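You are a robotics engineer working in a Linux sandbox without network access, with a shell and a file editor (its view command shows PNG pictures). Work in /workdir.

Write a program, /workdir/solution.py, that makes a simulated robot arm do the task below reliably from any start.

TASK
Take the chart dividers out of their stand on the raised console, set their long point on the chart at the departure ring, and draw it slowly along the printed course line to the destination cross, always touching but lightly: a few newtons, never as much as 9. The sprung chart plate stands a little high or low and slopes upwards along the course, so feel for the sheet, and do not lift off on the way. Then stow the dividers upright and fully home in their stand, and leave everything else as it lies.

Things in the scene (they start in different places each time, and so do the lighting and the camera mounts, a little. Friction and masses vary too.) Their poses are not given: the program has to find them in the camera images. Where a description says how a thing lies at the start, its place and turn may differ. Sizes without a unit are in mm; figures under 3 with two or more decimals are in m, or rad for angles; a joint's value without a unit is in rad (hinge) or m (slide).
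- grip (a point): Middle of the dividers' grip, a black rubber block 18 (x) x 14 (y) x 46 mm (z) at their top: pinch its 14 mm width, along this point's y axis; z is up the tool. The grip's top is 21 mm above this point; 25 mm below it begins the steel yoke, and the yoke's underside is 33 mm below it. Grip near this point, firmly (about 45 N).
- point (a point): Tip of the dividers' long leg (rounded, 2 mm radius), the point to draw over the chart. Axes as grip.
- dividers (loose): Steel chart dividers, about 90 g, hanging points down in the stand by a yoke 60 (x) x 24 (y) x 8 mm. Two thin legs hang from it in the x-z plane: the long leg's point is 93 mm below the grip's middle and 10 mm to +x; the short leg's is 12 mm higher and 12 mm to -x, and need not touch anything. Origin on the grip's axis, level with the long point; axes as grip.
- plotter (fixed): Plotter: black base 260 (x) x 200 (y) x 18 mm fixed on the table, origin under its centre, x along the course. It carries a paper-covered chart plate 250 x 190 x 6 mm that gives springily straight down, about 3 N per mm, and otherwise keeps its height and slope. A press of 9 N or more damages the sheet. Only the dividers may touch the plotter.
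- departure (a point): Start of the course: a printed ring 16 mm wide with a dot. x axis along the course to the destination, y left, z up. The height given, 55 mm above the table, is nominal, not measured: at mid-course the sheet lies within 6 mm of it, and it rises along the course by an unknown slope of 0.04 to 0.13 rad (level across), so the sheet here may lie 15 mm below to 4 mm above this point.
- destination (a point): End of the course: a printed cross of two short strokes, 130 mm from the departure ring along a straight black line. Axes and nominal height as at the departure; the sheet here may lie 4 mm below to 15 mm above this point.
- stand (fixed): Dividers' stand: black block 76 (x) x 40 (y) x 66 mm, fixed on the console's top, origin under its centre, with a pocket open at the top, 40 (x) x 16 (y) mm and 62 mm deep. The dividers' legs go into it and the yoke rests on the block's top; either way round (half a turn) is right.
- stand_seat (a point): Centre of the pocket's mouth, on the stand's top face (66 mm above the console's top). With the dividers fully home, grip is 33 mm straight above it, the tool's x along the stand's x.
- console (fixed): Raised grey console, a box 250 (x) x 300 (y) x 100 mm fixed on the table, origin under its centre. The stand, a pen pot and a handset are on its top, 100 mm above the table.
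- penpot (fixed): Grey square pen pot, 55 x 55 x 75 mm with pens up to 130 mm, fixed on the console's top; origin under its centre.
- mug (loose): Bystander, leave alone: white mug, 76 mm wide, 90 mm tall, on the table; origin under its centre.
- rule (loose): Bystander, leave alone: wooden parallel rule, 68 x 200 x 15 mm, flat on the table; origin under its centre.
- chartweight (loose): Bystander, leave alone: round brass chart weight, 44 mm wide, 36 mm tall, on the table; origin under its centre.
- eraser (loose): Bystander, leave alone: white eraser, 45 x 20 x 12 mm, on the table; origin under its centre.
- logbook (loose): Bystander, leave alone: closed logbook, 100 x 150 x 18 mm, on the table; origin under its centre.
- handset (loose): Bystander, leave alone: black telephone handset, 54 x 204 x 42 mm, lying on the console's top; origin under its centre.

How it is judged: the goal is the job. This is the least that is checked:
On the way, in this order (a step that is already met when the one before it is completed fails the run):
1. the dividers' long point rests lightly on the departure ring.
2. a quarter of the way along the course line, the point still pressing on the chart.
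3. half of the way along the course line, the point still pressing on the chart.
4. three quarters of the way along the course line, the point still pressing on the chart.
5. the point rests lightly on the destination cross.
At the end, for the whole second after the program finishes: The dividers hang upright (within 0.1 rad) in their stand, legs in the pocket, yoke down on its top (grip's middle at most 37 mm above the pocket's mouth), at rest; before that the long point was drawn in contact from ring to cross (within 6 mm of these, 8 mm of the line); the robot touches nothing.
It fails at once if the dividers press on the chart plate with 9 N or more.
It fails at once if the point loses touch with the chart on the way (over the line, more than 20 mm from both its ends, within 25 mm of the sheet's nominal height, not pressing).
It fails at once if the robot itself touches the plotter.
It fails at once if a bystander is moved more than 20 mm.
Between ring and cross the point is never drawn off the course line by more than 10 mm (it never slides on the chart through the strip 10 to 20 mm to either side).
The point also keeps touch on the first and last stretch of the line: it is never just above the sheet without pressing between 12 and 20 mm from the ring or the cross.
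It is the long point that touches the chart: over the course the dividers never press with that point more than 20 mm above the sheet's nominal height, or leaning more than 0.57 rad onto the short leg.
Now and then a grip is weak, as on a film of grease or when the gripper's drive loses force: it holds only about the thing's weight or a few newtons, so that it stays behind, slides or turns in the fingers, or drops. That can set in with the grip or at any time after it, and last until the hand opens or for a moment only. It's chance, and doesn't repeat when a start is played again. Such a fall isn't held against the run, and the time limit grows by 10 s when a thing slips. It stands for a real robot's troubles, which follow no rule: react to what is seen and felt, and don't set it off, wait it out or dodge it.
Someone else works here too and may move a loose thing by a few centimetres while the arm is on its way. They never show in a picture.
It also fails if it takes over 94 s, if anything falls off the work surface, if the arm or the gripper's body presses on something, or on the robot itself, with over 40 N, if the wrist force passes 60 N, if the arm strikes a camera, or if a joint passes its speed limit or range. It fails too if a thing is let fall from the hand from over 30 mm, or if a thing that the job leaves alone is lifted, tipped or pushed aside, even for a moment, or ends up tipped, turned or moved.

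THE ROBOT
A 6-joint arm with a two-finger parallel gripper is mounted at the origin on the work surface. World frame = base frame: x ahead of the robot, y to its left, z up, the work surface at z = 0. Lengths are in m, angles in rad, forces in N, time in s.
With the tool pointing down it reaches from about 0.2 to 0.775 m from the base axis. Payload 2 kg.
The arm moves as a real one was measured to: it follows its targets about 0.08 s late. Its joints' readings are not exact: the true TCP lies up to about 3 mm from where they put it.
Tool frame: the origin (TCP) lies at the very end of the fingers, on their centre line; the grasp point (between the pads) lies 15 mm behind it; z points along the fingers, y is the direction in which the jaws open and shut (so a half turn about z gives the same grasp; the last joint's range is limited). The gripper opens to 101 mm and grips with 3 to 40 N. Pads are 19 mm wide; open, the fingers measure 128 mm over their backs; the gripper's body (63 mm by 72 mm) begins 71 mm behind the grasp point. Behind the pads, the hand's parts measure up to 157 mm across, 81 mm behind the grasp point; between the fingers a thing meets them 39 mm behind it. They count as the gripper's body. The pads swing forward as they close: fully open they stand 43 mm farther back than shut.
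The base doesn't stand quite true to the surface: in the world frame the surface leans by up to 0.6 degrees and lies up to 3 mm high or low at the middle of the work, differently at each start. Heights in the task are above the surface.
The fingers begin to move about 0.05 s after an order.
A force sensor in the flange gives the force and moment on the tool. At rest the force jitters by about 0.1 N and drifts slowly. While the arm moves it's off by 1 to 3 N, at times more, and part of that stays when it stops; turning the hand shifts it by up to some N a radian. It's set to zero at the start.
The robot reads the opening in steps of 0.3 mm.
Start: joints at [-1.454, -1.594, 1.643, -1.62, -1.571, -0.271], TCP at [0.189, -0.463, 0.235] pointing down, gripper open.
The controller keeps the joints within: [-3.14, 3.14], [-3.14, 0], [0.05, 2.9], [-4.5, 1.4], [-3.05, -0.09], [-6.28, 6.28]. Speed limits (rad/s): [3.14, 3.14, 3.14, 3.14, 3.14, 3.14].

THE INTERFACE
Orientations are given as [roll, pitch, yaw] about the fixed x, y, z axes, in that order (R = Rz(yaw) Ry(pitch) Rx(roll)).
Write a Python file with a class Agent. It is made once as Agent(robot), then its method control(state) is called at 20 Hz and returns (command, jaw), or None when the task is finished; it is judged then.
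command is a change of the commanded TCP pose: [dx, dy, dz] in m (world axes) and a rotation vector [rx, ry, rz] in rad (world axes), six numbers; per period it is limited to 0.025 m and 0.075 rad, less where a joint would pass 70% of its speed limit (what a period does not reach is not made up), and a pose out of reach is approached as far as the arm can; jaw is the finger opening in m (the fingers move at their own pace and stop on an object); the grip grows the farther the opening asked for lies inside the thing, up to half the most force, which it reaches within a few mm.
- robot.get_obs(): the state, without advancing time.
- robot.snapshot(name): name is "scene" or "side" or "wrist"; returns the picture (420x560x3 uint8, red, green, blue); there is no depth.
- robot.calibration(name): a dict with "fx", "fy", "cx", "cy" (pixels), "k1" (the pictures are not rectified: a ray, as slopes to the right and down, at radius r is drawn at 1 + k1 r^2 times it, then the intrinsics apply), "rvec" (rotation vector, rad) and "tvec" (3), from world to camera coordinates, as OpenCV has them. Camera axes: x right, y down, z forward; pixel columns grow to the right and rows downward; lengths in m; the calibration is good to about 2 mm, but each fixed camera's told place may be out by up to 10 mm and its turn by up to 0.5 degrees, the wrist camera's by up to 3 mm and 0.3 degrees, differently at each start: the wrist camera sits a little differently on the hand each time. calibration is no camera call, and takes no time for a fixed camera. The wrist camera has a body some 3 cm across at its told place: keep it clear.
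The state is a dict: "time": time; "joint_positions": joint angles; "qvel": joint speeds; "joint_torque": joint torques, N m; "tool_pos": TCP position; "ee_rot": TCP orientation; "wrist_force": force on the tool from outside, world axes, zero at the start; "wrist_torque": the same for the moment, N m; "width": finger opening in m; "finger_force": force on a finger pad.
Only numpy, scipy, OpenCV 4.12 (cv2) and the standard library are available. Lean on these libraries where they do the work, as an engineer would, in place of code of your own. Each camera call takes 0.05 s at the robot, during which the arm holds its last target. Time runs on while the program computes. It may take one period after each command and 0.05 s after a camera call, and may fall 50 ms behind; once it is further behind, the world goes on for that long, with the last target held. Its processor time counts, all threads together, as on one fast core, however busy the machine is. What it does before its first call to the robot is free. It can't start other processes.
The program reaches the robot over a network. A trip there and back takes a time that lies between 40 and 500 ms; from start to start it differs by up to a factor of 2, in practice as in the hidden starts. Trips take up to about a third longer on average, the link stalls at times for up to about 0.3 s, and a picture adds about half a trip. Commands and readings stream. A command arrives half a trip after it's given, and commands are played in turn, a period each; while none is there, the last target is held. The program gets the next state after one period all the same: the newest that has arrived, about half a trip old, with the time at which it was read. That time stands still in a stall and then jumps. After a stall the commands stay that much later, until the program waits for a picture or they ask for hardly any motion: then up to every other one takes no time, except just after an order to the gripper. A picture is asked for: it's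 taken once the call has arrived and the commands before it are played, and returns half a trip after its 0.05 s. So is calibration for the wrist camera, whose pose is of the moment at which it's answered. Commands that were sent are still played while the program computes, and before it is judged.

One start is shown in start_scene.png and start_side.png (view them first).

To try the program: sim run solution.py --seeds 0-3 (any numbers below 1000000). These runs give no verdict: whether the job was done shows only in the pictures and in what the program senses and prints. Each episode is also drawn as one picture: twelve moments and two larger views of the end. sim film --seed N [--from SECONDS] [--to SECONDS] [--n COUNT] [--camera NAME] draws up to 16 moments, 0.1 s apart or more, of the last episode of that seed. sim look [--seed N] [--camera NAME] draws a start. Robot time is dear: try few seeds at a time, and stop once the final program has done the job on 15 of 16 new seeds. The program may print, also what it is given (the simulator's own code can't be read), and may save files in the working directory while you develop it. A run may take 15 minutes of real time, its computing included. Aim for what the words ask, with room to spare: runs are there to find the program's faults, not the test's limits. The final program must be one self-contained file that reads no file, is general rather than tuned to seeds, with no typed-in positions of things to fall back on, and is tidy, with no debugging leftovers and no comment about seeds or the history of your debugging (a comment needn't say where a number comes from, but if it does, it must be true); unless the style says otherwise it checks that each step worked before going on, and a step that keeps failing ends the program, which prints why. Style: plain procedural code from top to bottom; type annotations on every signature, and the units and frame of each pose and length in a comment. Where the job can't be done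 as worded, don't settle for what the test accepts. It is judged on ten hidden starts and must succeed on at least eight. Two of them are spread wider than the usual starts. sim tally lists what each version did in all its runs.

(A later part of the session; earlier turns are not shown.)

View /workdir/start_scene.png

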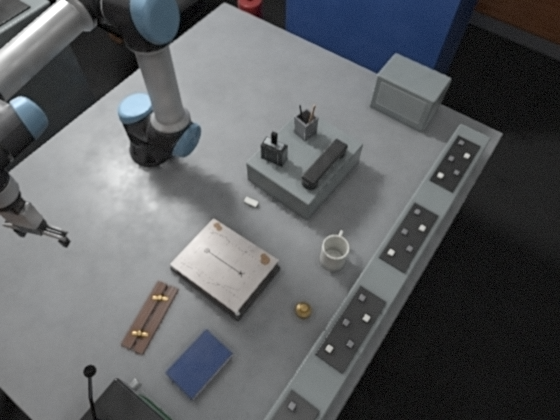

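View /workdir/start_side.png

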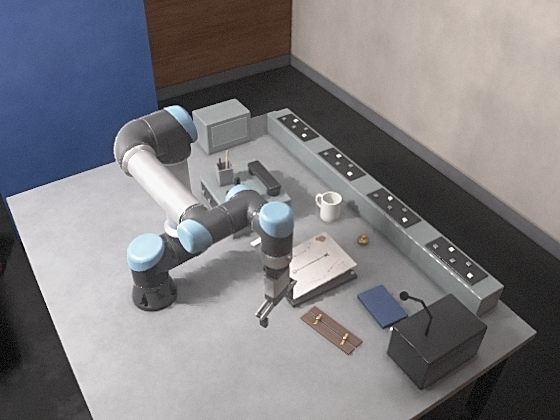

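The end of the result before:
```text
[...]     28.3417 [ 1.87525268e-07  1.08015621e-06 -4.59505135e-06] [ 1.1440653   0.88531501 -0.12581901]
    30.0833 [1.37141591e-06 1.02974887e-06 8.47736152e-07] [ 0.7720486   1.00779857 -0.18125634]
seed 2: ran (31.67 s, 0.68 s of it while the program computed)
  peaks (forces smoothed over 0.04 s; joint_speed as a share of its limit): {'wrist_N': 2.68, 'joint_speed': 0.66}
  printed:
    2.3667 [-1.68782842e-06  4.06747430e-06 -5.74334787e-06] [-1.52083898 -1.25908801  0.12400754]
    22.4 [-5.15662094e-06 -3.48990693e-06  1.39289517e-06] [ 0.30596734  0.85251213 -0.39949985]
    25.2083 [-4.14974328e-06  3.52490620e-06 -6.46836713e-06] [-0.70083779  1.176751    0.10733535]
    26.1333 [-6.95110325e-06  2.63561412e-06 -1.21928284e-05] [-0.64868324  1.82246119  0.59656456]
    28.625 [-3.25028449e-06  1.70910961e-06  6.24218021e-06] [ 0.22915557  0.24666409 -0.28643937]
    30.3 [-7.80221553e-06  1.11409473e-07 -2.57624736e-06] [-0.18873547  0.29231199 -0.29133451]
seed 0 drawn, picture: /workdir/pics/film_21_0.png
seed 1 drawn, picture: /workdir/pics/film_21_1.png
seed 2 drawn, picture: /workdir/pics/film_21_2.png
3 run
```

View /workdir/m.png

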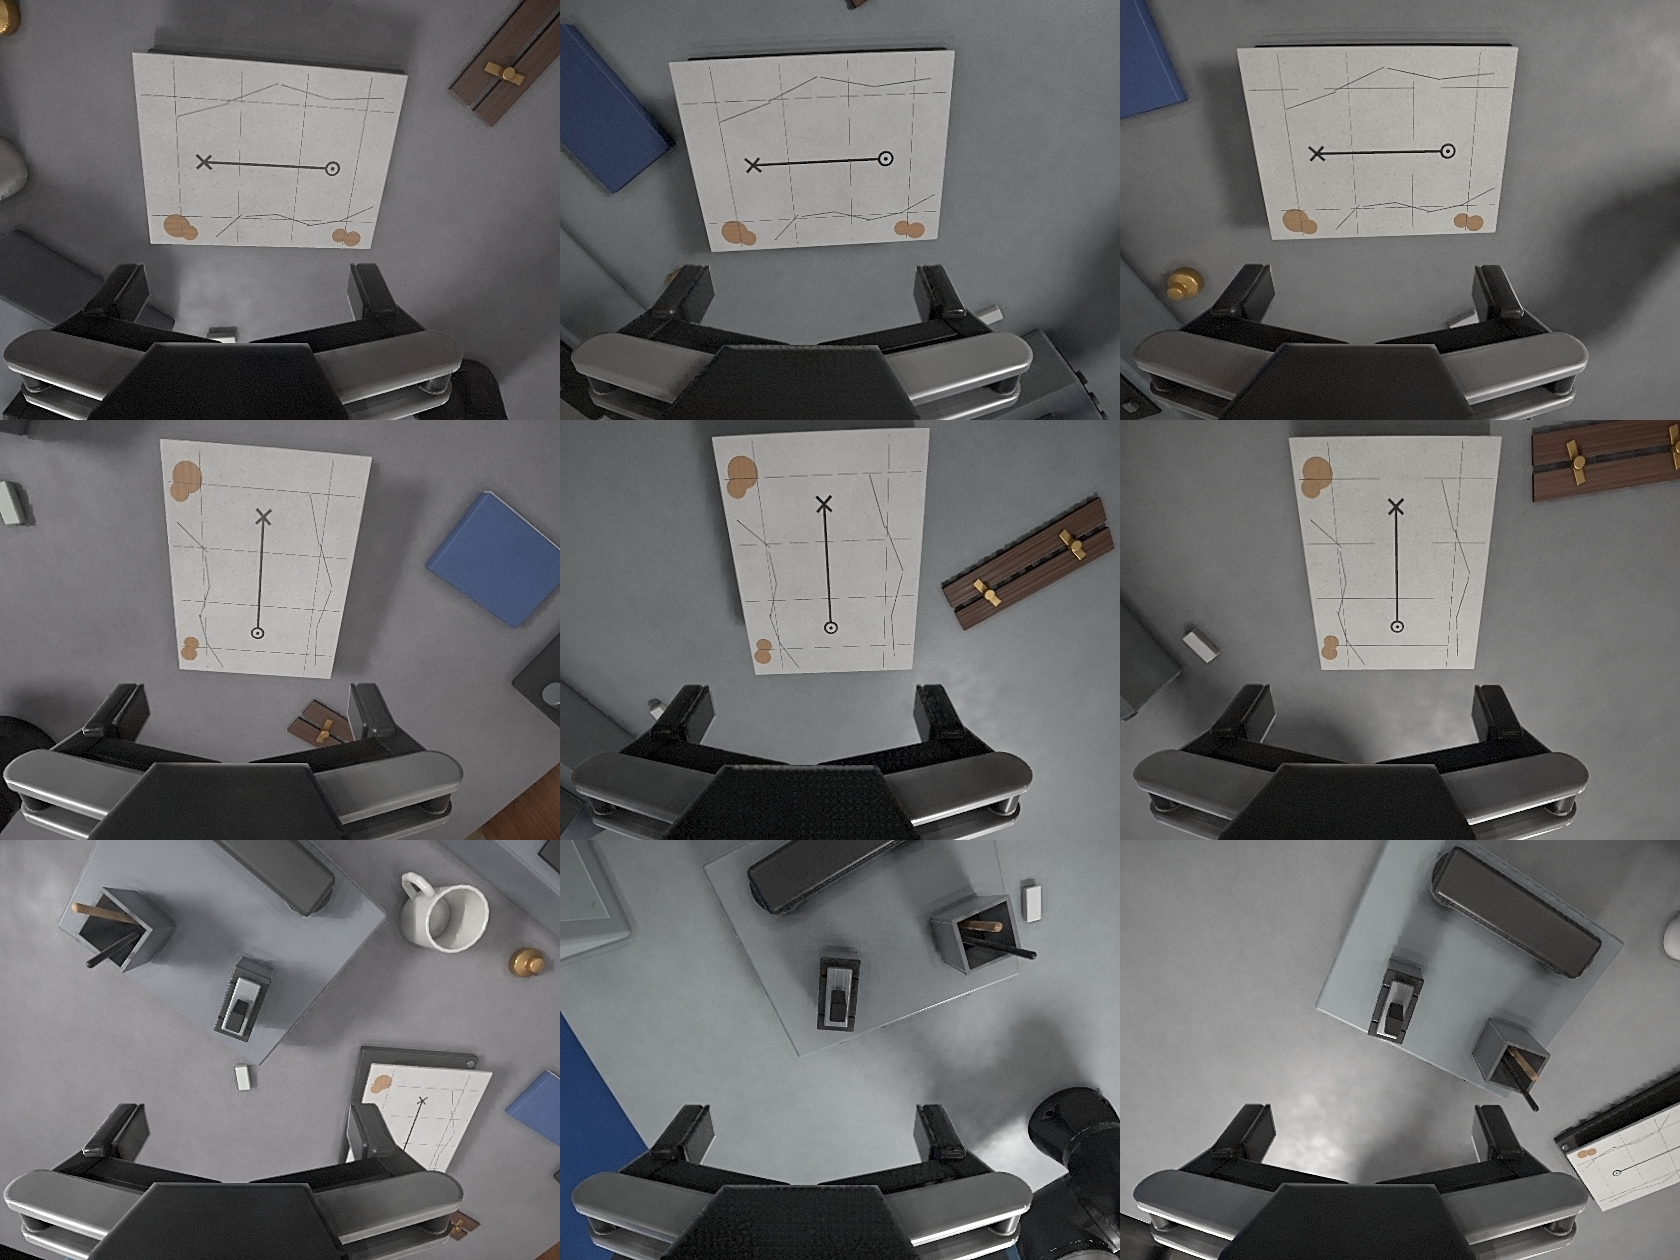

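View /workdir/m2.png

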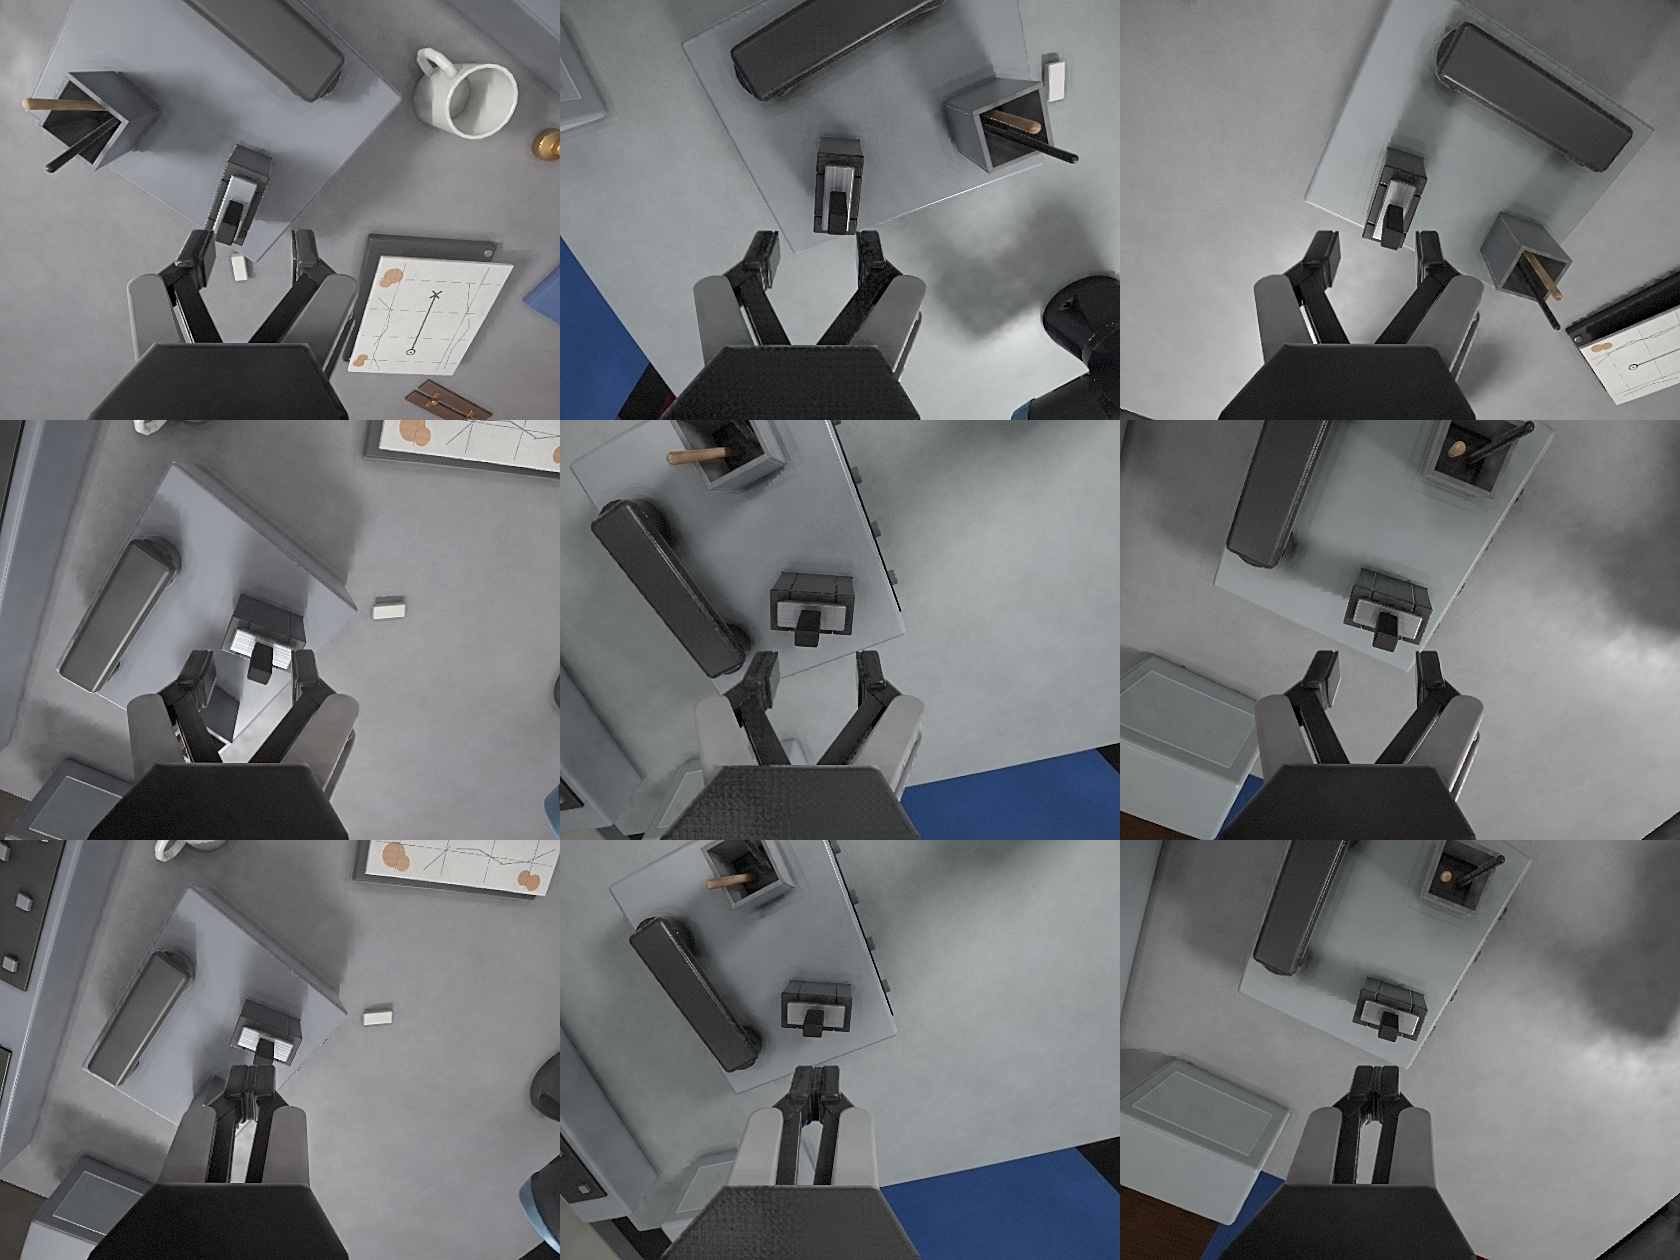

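```bash
cd /workdir; python3 -c "import matplotlib; print(matplotlib.__version__)"; cat > plot.py <<'E'
import numpy as np,cv2
def plot(t,ys,lo,hi,W=1800,H=260,title=''):
    im=np.full((H,W,3),255,'u1'); X=lambda t_:(t_-t[0])/(t[-1]-t[0])*(W-1); Y=lambda y:(hi-y)/(hi-lo)*(H-1)
    st=10**np.floor(np.log10((hi-lo)/2))
    for g in np.arange(np.ceil(lo/st)*st,hi,st): cv2.line(im,(0,int(Y(g))),(W,int(Y(g))),(220,220,220)); cv2.putText(im,f'{g:.3g}',(0,int(Y(g))),0,.35,(0,0,0))
    for g in range(int(t[0])+1,int(t[-1])+1,2): cv2.line(im,(int(X(g)),0),(int(X(g)),H),(230,230,230)); cv2.putText(im,str(g),(int(X(g)),H-3),0,.35,(0,0,0))
    for y,c in zip(ys,[(0,0,255),(0,160,0),(255,0,0),(0,0,0)]): cv2.polylines(im,[np.int32(np.c_[X(t),np.clip(Y(y),-5,H+5)])],False,c)
    cv2.putText(im,title,(60,15),0,.5,(0,0,0)); cv2.line(im,(0,H-1),(W,H-1),(0,0,0)); return im
E
python3 -c "
import pickle,glob,numpy as np,cv2
from plot import plot
r=[];z=[]
for f in sorted(glob.glob('d/p1_*')):
  L,P,_=pickle.load(open(f,'rb')); t=np.array([l[0]['time'] for l in L]);F=np.array([l[0]['wrist_force'] for l in L]);p=np.array([l[0]['tool_pos'] for l in L])
  v=np.r_[0,np.linalg.norm(np.diff(p,axis=0),axis=1)*2000]
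  r.append(plot(t,[*(F-F[100]).T,v-3],-4,4,H=350))
  z.append(np.hstack([cv2.resize(P[i][0][100:260,190:350,::-1],None,fx=3.5,fy=3.5,interpolation=cv2.INTER_CUBIC) for i in (2,3,4)]))
  print([ (l[0]['time'],l[0]['width'],l[0]['finger_force']) for l in L[-60::3]])
cv2.imwrite('m.png',np.vstack(r));cv2.imwrite('m2.png',np.vstack(z))"
```

View /workdir/m.png

View /workdir/m2.png

```text
[(26.725, 0.044872, 0.0), (26.875, 0.044872, 0.0), (27.025, 0.044872, 0.0), (27.175, 0.044872, 0.0), (27.325, 0.044872, 0.0), (27.475, 0.044872, 0.0), (27.625, 0.044872, 0.0), (27.775, 0.044872, 0.0), (27.925, 0.044872, 0.0), (28.075, 0.044872, 0.0), (28.4667, 0.044872, 0.0), (28.6167, 0.03692, 0.0), (28.7667, 0.017892, 0.0), (28.9167, 0.000284, 0.0), (29.0667, -0.0, 0.0), (29.2167, -0.0, 0.0), (29.3667, -0.0, 0.0), (29.5167, -0.0, 0.0), (29.6667, -0.0, 0.0), (29.8167, -0.0, 0.0)]
[(27.5667, 0.044872, 0.0), (27.7167, 0.044872, 0.0), (27.8667, 0.044872, 0.0), (28.0167, 0.044872, 0.0), (28.1667, 0.044872, 0.0), (28.3167, 0.044872, 0.0), (28.4667, 0.044872, 0.0), (28.6167, 0.044872, 0.0), (28.7667, 0.044872, 0.0), (28.9167, 0.044872, 0.0), (29.3167, 0.044872, 0.0), (29.4667, 0.035784, 0.0), (29.6167, 0.016756, 0.0), (29.7667, 0.000284, 0.0), (29.9167, -0.0, 0.0), (30.0667, -0.0, 0.0), (30.15, -0.0, 0.0), (30.3667, -0.0, 0.0), (30.5167, -0.0, 0.0), (30.6667, -0.0, 0.0)]
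[(27.0333, 0.044872, 0.0), (27.1833, 0.044872, 0.0), (27.3333, 0.044872, 0.0), (27.4833, 0.044872, 0.0), (27.6333, 0.044872, 0.0), (27.7833, 0.044872, 0.0), (27.9333, 0.044872, 0.0), (28.0833, 0.044872, 0.0), (28.2333, 0.044872, 0.0), (28.3833, 0.044872, 0.0), (28.725, 0.044872, 0.0), (28.875, 0.033512, 0.0), (29.025, 0.014484, 0.0), (29.175, 0.0, 0.0), (29.325, -0.0, 0.0), (29.475, -0.0, 0.0), (29.625, -0.0, 0.0), (29.775, -0.0, 0.0), (29.925, -0.0, 0.0), (30.075, -0.0, 0.0)]
Traceback (most recent call last):
  File "<string>", line 1, in <module>
    import matplotlib; print(matplotlib.__version__)
    ^^^^^^^^^^^^^^^^^
ModuleNotFoundError: No module named 'matplotlib'
```

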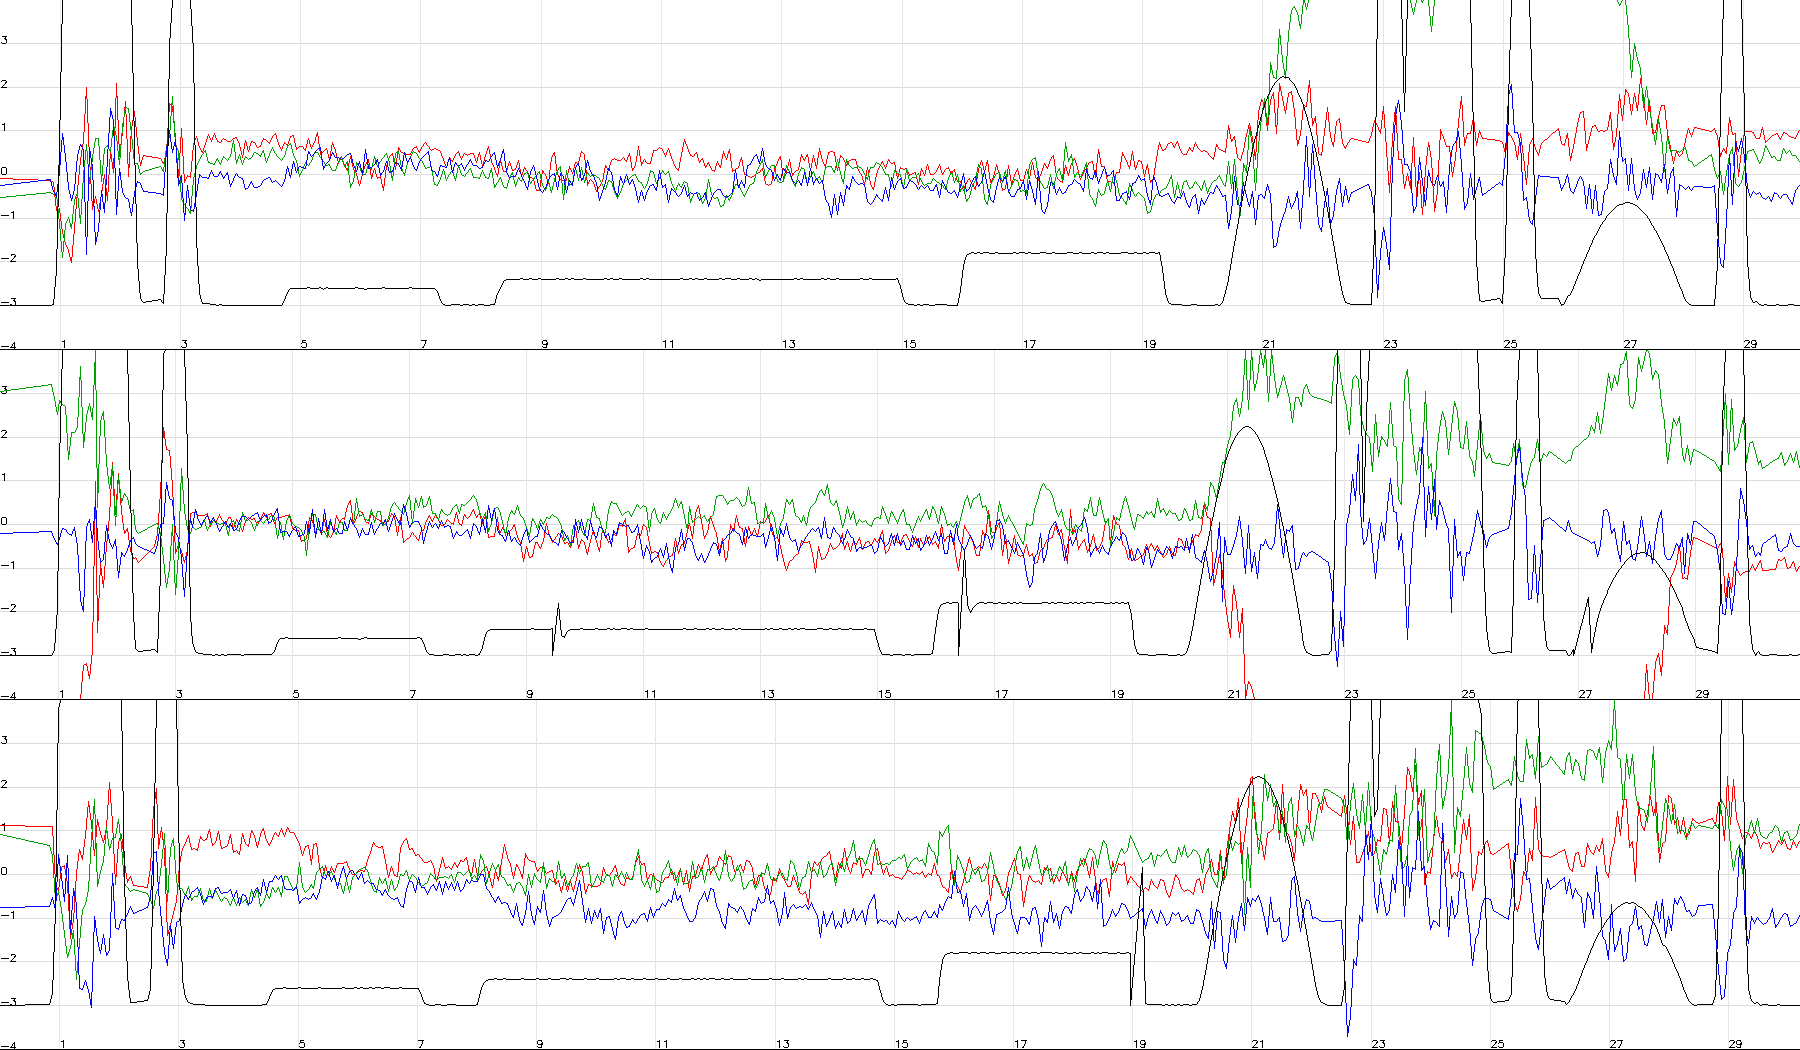

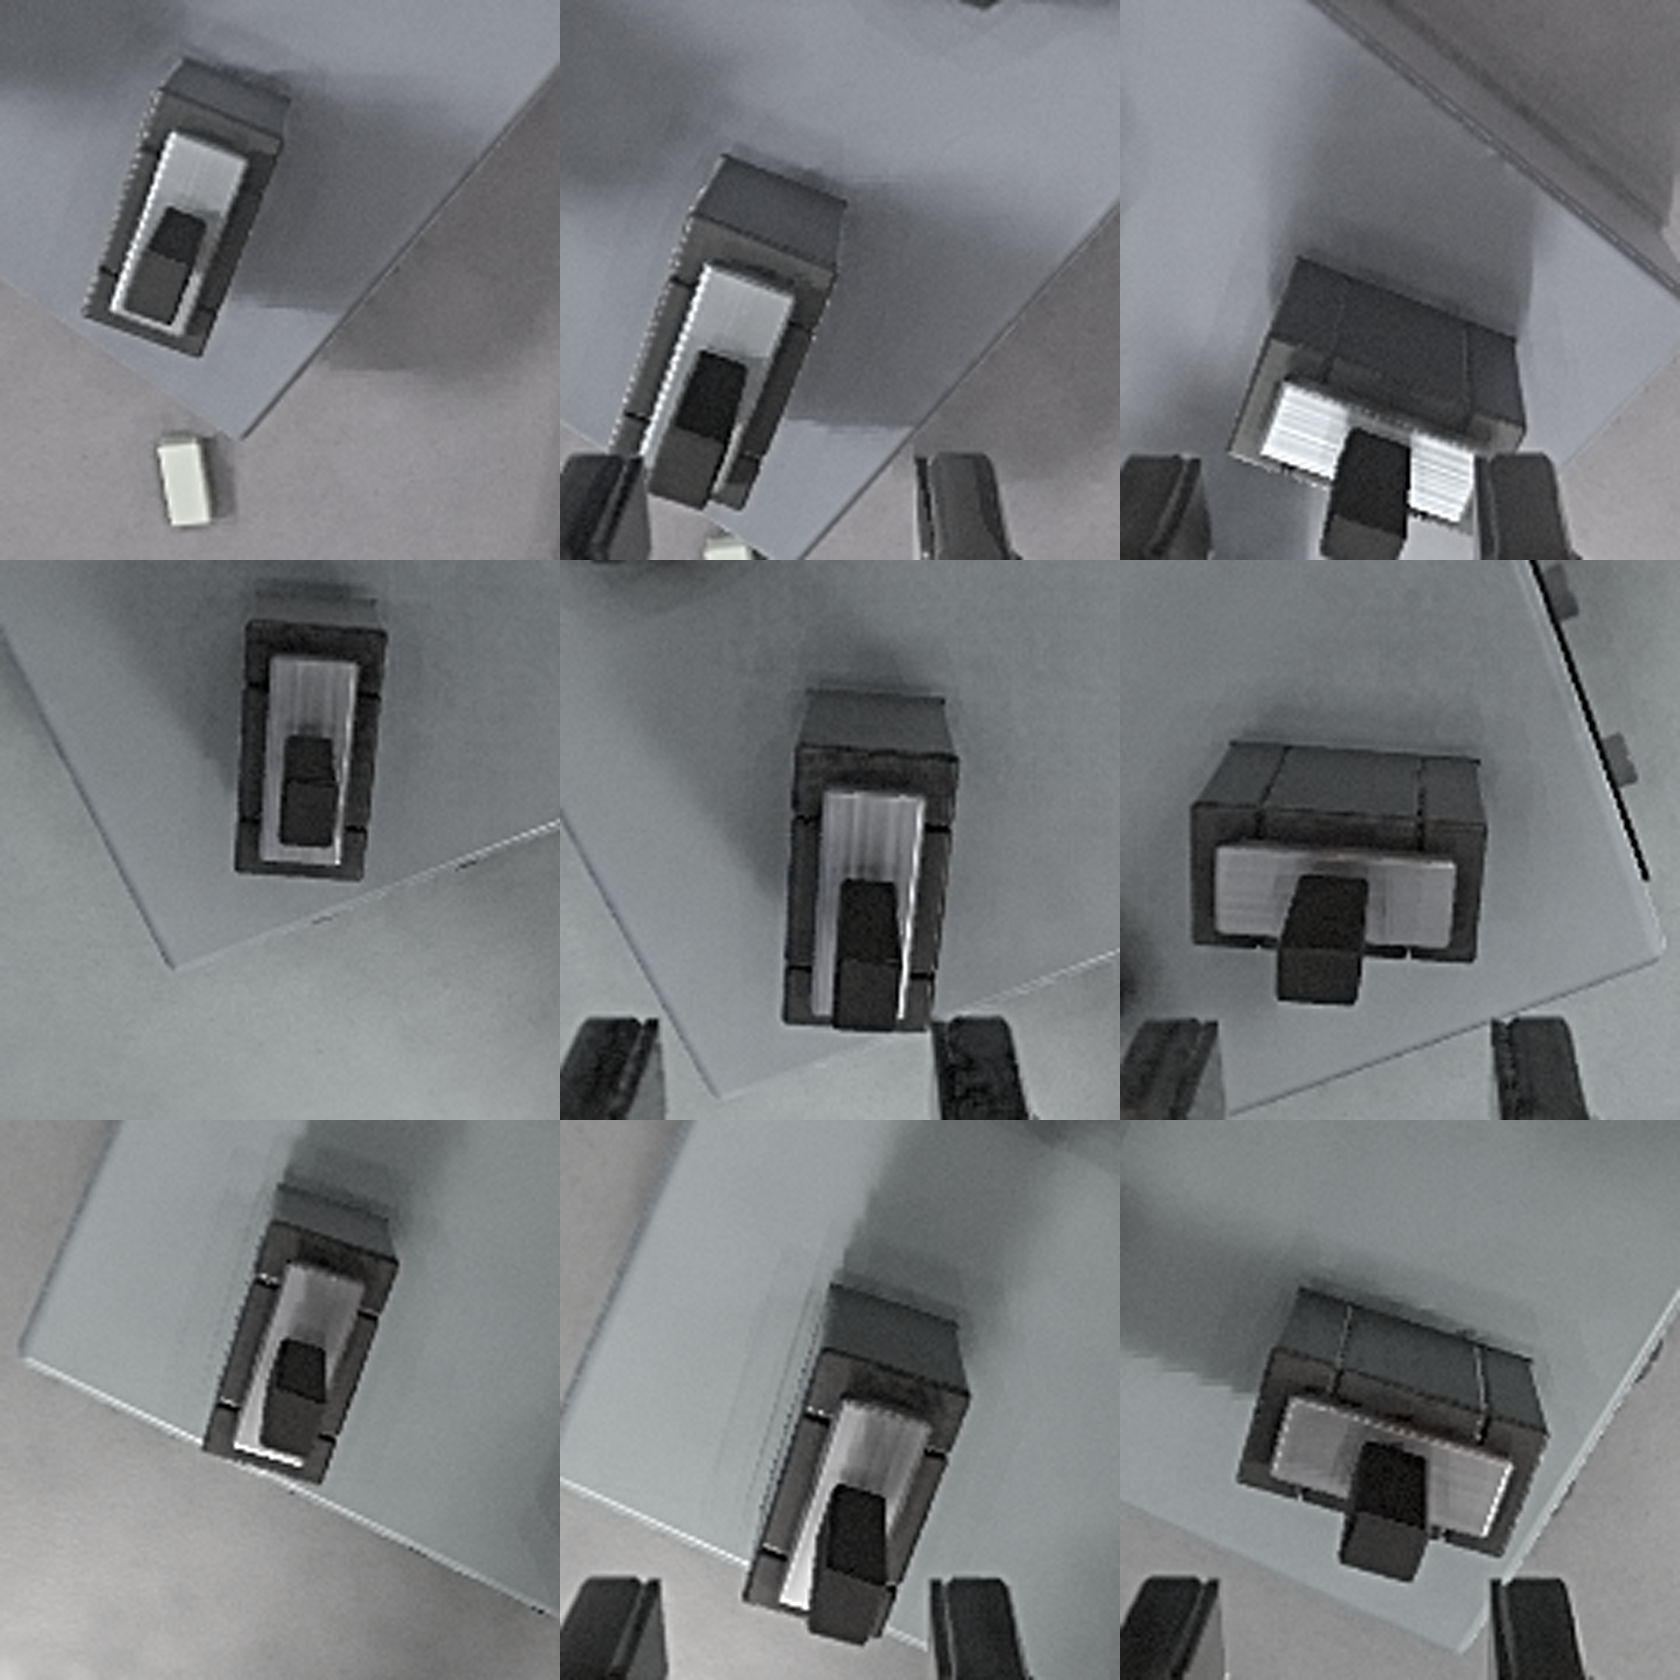

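```bash
cd /workdir; cat > part1.py <<'E'
"""Take the chart dividers from their stand, draw them along the course line, and stow them.

Units throughout: m, rad, N, s; picture coordinates in px. Frames:
  world    the robot's base frame, z up.
  tool     origin at the fingertips, z along the fingers, y along the jaws' travel.
  grip     origin in the middle of the dividers' grip, z up the dividers, long leg towards +x.
  stand    origin in the centre of the pocket's mouth, z up, x along the block.
  chart    origin on the sheet at mid-course, x along the course, z square to the sheet.
"""
from dataclasses import dataclass, field
from typing import Any, Callable, Generator, NamedTuple

import cv2
import numpy as np
from scipy.optimize import least_squares
from scipy.spatial.transform import Rotation

Array = np.ndarray
Steps = Generator[Array, None, Any]  # yields one pose change per control period

# Boxes as (size x, size y, bottom z, top z), m.
STAND = (0.076, 0.040, -0.066, 0.0)  # stand frame
YOKE = (0.060, 0.024, -0.033, -0.025)  # grip frame
GRIP = (0.018, 0.014, -0.025, 0.021)  # grip frame
PLATE = (0.250, 0.190, -0.006, 0.0)  # chart frame
LONG_POINT = np.array([0.010, 0.0, -0.093])  # m, grip frame
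SHORT_POINT = np.array([-0.012, 0.0, -0.081])  # m, grip frame
SEAT_HEIGHT = 0.166  # m, nominal, pocket's mouth above the table
SHEET_HEIGHT = 0.055  # m, nominal, sheet above the table
COURSE = 0.130  # m, from ring to cross
UP = np.array([0.0, 0.0, 1.0])  # world


class StepFailed(Exception):
    """A step did not work; the message says why."""


class View(NamedTuple):
    """A picture and the camera that took it."""
    light: Array  # log brightness per pixel
    lens: dict[str, Any]  # fx, fy, cx, cy in px, and k1
    axes: Array  # columns: the camera's axes in the world
    eye: Array  # m, world


class Edges(NamedTuple):
    """Samples along the edges of a model."""
    points: Array  # m, world
    outward: Array  # unit vectors square to the edge, world
    along: Array  # unit vectors along the edge, world
    polarity: Array  # +1 brighter outside, -1 darker outside, 0 either
    seen: Array  # False where the model hides the sample from the camera


# ---------------------------------------------------------------- geometry and pictures

def turn(axis: str, angle: float) -> Array:
    """Rotation matrix for an angle (rad) about one axis."""
    return Rotation.from_euler(axis, angle).as_matrix()


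def wrap_half_turn(angle: float) -> float:
    """The angle (rad) within a quarter turn of zero that gives the same undirected line."""
    return (angle + np.pi / 2) % np.pi - np.pi / 2


def corners(box: tuple[float, ...]) -> Array:
    """The eight corners of a box, m, in its own frame."""
    return np.array([[x * box[0] / 2, y * box[1] / 2, z]
                     for x in (-1, 1) for y in (-1, 1) for z in box[2:]])


def grid(half_x: float, half_y: float, step: float) -> Array:
    """Raster of points (m) about the origin in the plane z = 0; columns run along x."""
    nx, ny = round(half_x / step), round(half_y / step)
    x, y = np.meshgrid(np.arange(-nx, nx + 1) * step, np.arange(-ny, ny + 1) * step)
    return np.dstack([x, y, np.zeros_like(x)])


def make_view(picture: Array, lens: dict[str, Any]) -> View:
    """A view from an RGB picture and its calibration."""
    axes = Rotation.from_rotvec(lens["rvec"]).as_matrix().T
    light = np.log(cv2.cvtColor(picture, cv2.COLOR_RGB2GRAY).astype(np.float32) + 15)
    return View(light, lens, axes, -axes @ lens["tvec"])


def project(view: View, points: Array) -> Array:
    """Pixels of world points (m), for arrays of any shape."""
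    local = (points - view.eye) @ view.axes
    ray = local[..., :2] / local[..., 2:]
    ray = ray * (1 + view.lens["k1"] * (ray ** 2).sum(-1, keepdims=True))
    return ray * [view.lens["fx"], view.lens["fy"]] + [view.lens["cx"], view.lens["cy"]]


def sample(view: View, pixels: Array) -> Array:
    """Log brightness at a raster of pixels."""
    return cv2.remap(view.light, pixels.astype(np.float32), None, cv2.INTER_LINEAR,
                     borderMode=cv2.BORDER_REPLICATE)


def window_mean(image: Array, mask: Array) -> Array:
    """Mean of the image under the mask, for every place of the mask's centre."""
    return cv2.filter2D(image, -1, (mask / mask.sum()).astype(np.float32))


def behind(eye: Array, points: Array, box: tuple[float, ...]) -> Array:
    """Which points the box hides from the eye; all in m, in the box's frame."""
    bounds = corners(box)[[0, -1], None]
    cuts = (bounds - points) / (eye - points + 1e-12)
    return np.maximum(cuts.min(0).max(-1), 1e-3) < cuts.max(0).min(-1)


def top_edges(box: tuple[float, ...], polarity: int, origin: Array, axes: Array, eye: Array,
              covers: tuple[tuple[float, ...], ...] = (), spacing: float = 0.002) -> Edges:
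    """Rim of a box's top face, a sample every `spacing` m.

    Origin (m) and axes place the box's frame in the world; the eye is in m, world.
    `covers` are boxes in the same frame that may hide the rim.
    """
    points, outward = [], []
    for axis in (0, 1):
        count = round(box[1 - axis] / spacing)
        for side in (-1, 1):
            normal = side * np.eye(3)[axis]
            run = np.linspace(-0.42, 0.42, count)[:, None] * box[1 - axis] * np.eye(3)[1 - axis]
            points.append(run + normal * box[axis] / 2 + box[3] * UP)
            outward.append(np.tile(normal, (count, 1)))
    points, outward = np.vstack(points), np.vstack(outward)
    seen = np.ones(len(points), bool)
    for cover in covers:
        seen &= ~behind((eye - origin) @ axes, points, cover)
    return Edges(points @ axes.T + origin, outward @ axes.T, np.cross(outward, UP) @ axes.T,
                 np.full(len(points), polarity), seen)


def join(*parts: Edges) -> Edges:
    """One set of edges from several."""
    return Edges(*(np.concatenate(column) for column in zip(*parts)))


def find_edges(view: View, edges: Edges, reach: float) -> tuple[Array, Array, Array]:
    """Nearest strong edge within `reach` px of each sample: its pixel, its normal, and if found."""
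    pixels = project(view, edges.points)
    normals = (project(view, edges.points + 1e-4 * edges.along) - pixels) @ [[0, 1], [-1, 0]]
    normals *= np.sign((normals * (project(view, edges.points + 1e-4 * edges.outward) - pixels))
                       .sum(1, keepdims=True)) / np.linalg.norm(normals, axis=1, keepdims=True)
    offsets = np.arange(-reach - 0.75, reach + 0.76, 0.125)  # px
    profiles = sample(view, pixels[:, None] + offsets[:, None] * normals[:, None])
    rise, offsets = profiles[:, 12:] - profiles[:, :-12], offsets[6:-6]
    rise = cv2.GaussianBlur(rise, (9, 1), 0)
    rise = np.where(edges.polarity[:, None] == 0, np.abs(rise), rise * edges.polarity[:, None])
    best = (rise * (1 - 0.3 * (offsets / reach) ** 2)).argmax(1)
    inside = ((pixels > 0) & (pixels < view.light.shape[::-1])).all(1)
    found = edges.seen & inside & (rise.max(1) > 0.07) & (best > 0) & (best < len(offsets) - 1)
    return pixels + offsets[best, None] * normals, normals, found


def fit_edges(model: Callable[[Array], list[tuple[View, Edges]]], guess: Array, spread: Array,
              reaches: tuple[float, ...]) -> tuple[Array, float]:
    """Fit a model's parameters to the edges in its views, searching `reaches` px in turn.

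    `spread` is each parameter's expected distance from the guess.
    Returns the parameters and the share of edge samples that lie on an edge of the picture.
    """
    def misses(values: Array) -> Array:
        gaps = [((project(view, edges.points) - pixels) * normals).sum(1)[found]
                for (view, edges), (pixels, normals, found) in zip(model(values), matches)]
        return np.concatenate([(values - guess) / spread, *gaps])

    values = guess
    for reach in reaches:
        matches = [find_edges(view, edges, reach) for view, edges in model(values)]
        values = least_squares(misses, values, x_scale=spread, loss="soft_l1", f_scale=0.4,
                               max_nfev=4).x
    hits = (np.abs(misses(values)[len(guess):]) < 1.0).sum()
    return values, hits / sum(edges.seen.sum() for _, edges in model(values))


# ---------------------------------------------------------------- finding the chart

def spot_chart(view: View, points: Array) -> tuple[Array, float]:
    """Rough centre (m, world) and undirected yaw (rad) of a bright plate with a line on it.

    `points` is the raster to search, m, world, at 2 mm pitch.
    """
    light = sample(view, project(view, points))
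    ink = cv2.morphologyEx(light, cv2.MORPH_BLACKHAT, np.ones((7, 7)))
    light, ink, points = (cv2.resize(image, None, fx=0.5, fy=0.5, interpolation=cv2.INTER_AREA)
                          for image in (light, ink, points))
    best = (0.0, np.zeros(3), 0.0)
    for yaw in np.arange(-np.pi / 2, np.pi / 2, np.pi / 30):
        x, y, _ = np.moveaxis(np.abs(grid(0.18, 0.18, 0.004) @ turn("z", yaw)), -1, 0)  # m, chart
        plate = (x < PLATE[0] / 2) & (y < PLATE[1] / 2)
        around = (x < PLATE[0] / 2 + 0.02) & (y < PLATE[1] / 2 + 0.02) & ~plate
        line = (x < COURSE / 2 + 0.005) & (y < 0.005)
        beside = (x < 0.10) & (y < 0.06) & ~line
        brighter = window_mean(light, plate) - window_mean(light, around)
        inked = window_mean(ink, line) / (window_mean(ink, beside) + 0.01) - 1
        _, score, _, (column, row) = cv2.minMaxLoc(brighter.clip(0) * inked.clip(0))
        if score > best[0]:
            best = (score, points[row, column], yaw)
    if best[0] < 0.3:
        raise StepFailed("no chart in the picture")
    return best[1:]


def chart_axes(yaw: float, slope: float) -> Array:
    """The chart frame's axes in the world, from the course's yaw and upward slope (rad)."""
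    return turn("z", yaw) @ turn("y", -slope)


def find_mark(view: View, near: Array, axes: Array, kind: str) -> tuple[float, Array]:
    """Match score and centre (m, world) of the "ring" or "cross" close to a point of the sheet."""
    step = 0.0004  # m
    x, y, _ = np.moveaxis(grid(0.011, 0.011, step), -1, 0)  # m, chart axes
    radius = np.hypot(x, y)
    if kind == "ring":
        ink = (np.abs(radius - 0.0065) < 0.001) | (radius < 0.0015)
    else:
        ink = (np.abs(np.abs(x) - np.abs(y)) < 0.0014) & (radius < 0.009)
    template = cv2.GaussianBlur(-ink.astype(np.float32), (0, 0), 1.5)
    points = near + grid(0.024, 0.024, step) @ axes.T
    scores = cv2.matchTemplate(sample(view, project(view, points)), template, cv2.TM_CCOEFF_NORMED)
    _, score, _, (column, row) = cv2.minMaxLoc(scores)
    return score, points[row + len(template) // 2, column + len(template) // 2]


def measure_course(view: View, near: Array) -> tuple[Array, Array]:
    """Ring and cross (m, world) from a wrist view of the chart that lies near a world point (m)."""
    def model(pose: Array) -> list[tuple[View, Edges]]:
        axes = chart_axes(pose[3], pose[4]) @ turn("x", pose[5])
        return [(view, top_edges(PLATE, -1, pose[:3], axes, view.eye, spacing=0.005))]

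    centre, yaw = spot_chart(view, near + grid(0.2, 0.2, 0.002))
    pose, share = fit_edges(model, np.r_[centre, yaw, 0.0, 0.0],
                            np.array([0.01, 0.01, 0.01, 0.1, 0.1, 0.01]), (16, 8, 4, 2))
    centre, axes = pose[:3], chart_axes(pose[3], pose[4])
    readings = [(find_mark(view, centre - way * COURSE / 2 * axes[:, 0], axes, "ring"),
                 find_mark(view, centre + way * COURSE / 2 * axes[:, 0], axes, "cross"))
                for way in (1, -1)]
    (ring_score, ring), (cross_score, cross) = max(readings, key=lambda r: r[0][0] + r[1][0])
    print("DBG chart", np.round(pose, 4), share, [(r[0][0], r[1][0]) for r in readings], np.linalg.norm(cross - ring), (ring+cross)/2-centre)
    if share < 0.5 or min(ring_score, cross_score) < 0.5:
        raise StepFailed("the chart's edges, ring and cross are not all to be seen")
    if abs(np.linalg.norm(cross - ring) - COURSE) > 0.005:
        raise StepFailed("ring and cross are not a course's length apart")
    return ring, cross


# ---------------------------------------------------------------- finding the stand

def spot_stand(view: View) -> list[tuple[Array, float]]:
    """Likeliest seats (m, world) and yaws (rad) of the stand in a distant view, best first."""
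    step, half = 0.003, 35  # m per raster cell; cells from a template's centre to its side
    points = grid(0.35, 0.65, step) + [0.5, 0.0, SEAT_HEIGHT]  # m, world: the arm's reach
    light = sample(view, project(view, points))
    padded = cv2.copyMakeBorder(light, half, half, half, half, cv2.BORDER_REPLICATE)

    def silhouette(local: Array, seat: Array, yaw: float) -> Array:
        world = local @ turn("z", yaw).T + seat
        flat = view.eye + (world - view.eye) * (seat[2] - view.eye[2]) / (world - view.eye)[:, 2:]
        hull = cv2.convexHull(np.int32(((flat - seat)[:, :2] / step + half) * 16))
        return cv2.fillConvexPoly(np.zeros((2 * half + 1,) * 2, np.uint8), hull, 1, shift=4)

    def scores_for(seat: Array, yaw: float) -> Array:
        block = silhouette(corners(STAND), seat, yaw)
        grip = silhouette(corners(GRIP) - YOKE[2] * UP, seat, yaw) & (1 - block)
        whole = block | grip
        around = cv2.dilate(whole, np.ones((9, 9))) - whole
        beside_grip = cv2.dilate(grip, np.ones((9, 9))) & around
        match = cv2.matchTemplate(padded, np.float32(1 - whole), cv2.TM_CCOEFF_NORMED,
                                  mask=np.float32(whole | around))
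        darker = ((window_mean(light, around) - window_mean(light, block)).clip(0)
                  * (window_mean(light, beside_grip) - window_mean(light, grip)).clip(0))
        return np.nan_to_num(match).clip(0, 1) ** 2 * np.sqrt(darker)

    yaws = np.arange(-np.pi / 2, np.pi / 2, np.pi / 10)
    scores = np.array([scores_for(points.mean((0, 1)), yaw) for yaw in yaws])
    places = []
    for _ in range(3):
        index, row, column = np.unravel_index(scores.argmax(), scores.shape)
        places.append((points[row, column], yaws[index]))
        scores[:, np.linalg.norm(points - points[row, column], axis=-1) < 0.06] = 0
    return places


def stowed_edges(eye: Array, seat: Array, yaw: float, play: Array) -> Edges:
    """Edges of the stand, seat in m and yaw in rad (world), with the dividers home in it.

    `play` is the dividers' offset in the pocket: x and y in m, yaw in rad, stand frame.
    """
    axes = turn("z", yaw)
    grip, grip_axes = seat + axes @ [play[0], play[1], -YOKE[2]], turn("z", yaw + play[2])
    cover = (GRIP[0] + 0.002, GRIP[1] + 0.002, GRIP[2], GRIP[3])
    cover_on_stand = (*cover[:2], cover[2] - YOKE[2], cover[3] - YOKE[2])
    return join(top_edges(STAND, 1, seat, axes, eye, (cover_on_stand,)),
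                top_edges(YOKE, -1, grip, grip_axes, eye, (cover,)),
                top_edges(GRIP, 0, grip, grip_axes, eye))


def search_stand(view: View, near: Array) -> tuple[Array, float]:
    """Seat (m, world) and yaw (rad) of the stand, from its outline in a wrist view near a point."""
    step, half = 0.001, 50  # m per raster cell; cells from a template's centre to its side
    points = near + grid(0.09, 0.09, step)
    light = cv2.GaussianBlur(sample(view, project(view, points)), (0, 0), 1.0)
    slopes = np.dstack(np.gradient(light)[::-1])
    slopes /= np.linalg.norm(slopes, axis=-1, keepdims=True) + 0.04
    best = (-np.inf, near, 0.0)
    for yaw in np.arange(-np.pi / 2, np.pi / 2, np.pi / 60):
        edges = stowed_edges(view.eye, near, yaw, np.zeros(3))
        rays = edges.points - view.eye
        flat = view.eye + rays * (near[2] - view.eye[2]) / rays[:, 2:]
        use = edges.seen & (edges.polarity != 0)
        cells = np.rint((flat - near)[use, :2] / step).astype(int).clip(-half, half) + half
        template = np.zeros((2 * half + 1, 2 * half + 1, 2), np.float32)
        template[cells[:, 1], cells[:, 0]] = (edges.outward[:, :2] * edges.polarity[:, None])[use]
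        _, score, _, (column, row) = cv2.minMaxLoc(cv2.matchTemplate(slopes, template, cv2.TM_CCORR))
        if score / use.sum() > best[0]:
            best = (score / use.sum(), points[row + half, column + half], yaw)
    print("DBG search", best)
    return best[1:]


def measure_stand(views: list[View], hands: list[Array], near: Array) -> tuple[Array, float]:
    """Fit the stand with the dividers in it to wrist views, the hand's axes (world) given for each.

    Returns the share of edges found after these values: seat (m, world), yaw (rad), the dividers'
    play (see stowed_edges), and the camera's offset from its told place in x and y (m, tool).
    """
    def model(values: Array) -> list[tuple[View, Edges]]:
        moved = [view._replace(eye=view.eye + hand[:, :2] @ values[7:9])
                 for view, hand in zip(views, hands)]
        return [(view, stowed_edges(view.eye, values[:3], values[3], values[4:7])) for view in moved]

    found = [search_stand(view, near) for view in views]
    guess = np.r_[np.mean([seat for seat, _ in found], axis=0), found[-1][1], np.zeros(5)]
    spread = np.array([0.01, 0.01, 0.01, 0.1, 0.002, 0.002, 0.05, 0.002, 0.002])
    return fit_edges(model, guess, spread, (7, 5, 3, 2, 1.5))
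E
cat > t1.py <<'E'
from part1 import *
import pickle,glob,time
np.set_printoptions(precision=4,suppress=True,linewidth=200)
def draw(im,v,e,k=4):
    uv=project(v,e.points[e.seen]);c=np.int32(uv.mean(0)); x0,y0=c-70
    o=cv2.resize(im[y0:y0+140,x0:x0+140,::-1],None,fx=k,fy=k,interpolation=cv2.INTER_CUBIC)
    for p in uv: cv2.circle(o,np.int32((p-[x0,y0]+.5)*k),1,(0,0,255),-1)
    return o
if __name__=='__main__':
  out=[]
  for f in sorted(glob.glob('d/p1_*')):
    L,P,(c,k)=pickle.load(open(f,'rb')); V=[make_view(p[0],p[1]) for p in P]; H=[Rotation.from_euler('xyz',p[2]['ee_rot']).as_matrix() for p in P]
    for i in(0,1): t=time.process_time();print(measure_course(V[i],c[1]),time.process_time()-t)
    for ids in ((2,),(4,2),(5,2),(4,3)):
        t=time.process_time();x,s=measure_stand([V[i] for i in ids],[H[i] for i in ids],np.r_[k[1][:2],.166]);print(ids,x,s,time.process_time()-t)
    out.append(np.hstack([draw(P[i][0],V[i]._replace(eye=V[i].eye+H[i][:,:2]@x[7:9]),stowed_edges(V[i].eye,x[:3],x[3],x[4:7])) for i in(2,3,4)]))
  cv2.imwrite('m.png',np.vstack(out))
  for f in sorted(glob.glob('d/p0_*')):
    d=pickle.load(open(f,'rb')); v=make_view(*d['scene']);t=time.process_time(); print(spot_chart(v,grid(.44,.7,.002)+[.5,0,.055]),spot_stand(v)[0],time.process_time()-t)
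E
OMP_NUM_THREADS=1 python3 t1.py
```

View /workdir/m.png

```text
DBG chart [ 0.4706 -0.2021  0.0537  0.4531  0.0035 -0.    ] 0.6022727272727273 [(0.9170140624046326, 0.8255661129951477), (0.4410836398601532, 0.35272863507270813)] 0.1300153837051601 [-0.003  -0.0012 -0.    ]
(array([ 0.4096, -0.2327,  0.0535]), array([ 0.5256, -0.174 ,  0.054 ])) 0.24738762000000003
DBG chart [ 0.466  -0.202   0.055   0.4189  0.      0.    ] 0.38636363636363635 [(0.9158205389976501, 0.8313538432121277), (0.42030227184295654, 0.3504679799079895)] 0.12646327530156729 [-0.0004 -0.0015  0.    ]
Traceback (most recent call last):
  File "/workdir/t1.py", line 13, in <module>
    for i in(0,1): t=time.process_time();print(measure_course(V[i],c[1]),time.process_time()-t)
                                               ~~~~~~~~~~~~~~^^^^^^^^^^^
  File "/workdir/part1.py", line 244, in measure_course
    raise StepFailed("the chart's edges, ring and cross are not all to be seen")
part1.StepFailed: the chart's edges, ring and cross are not all to be seen
```

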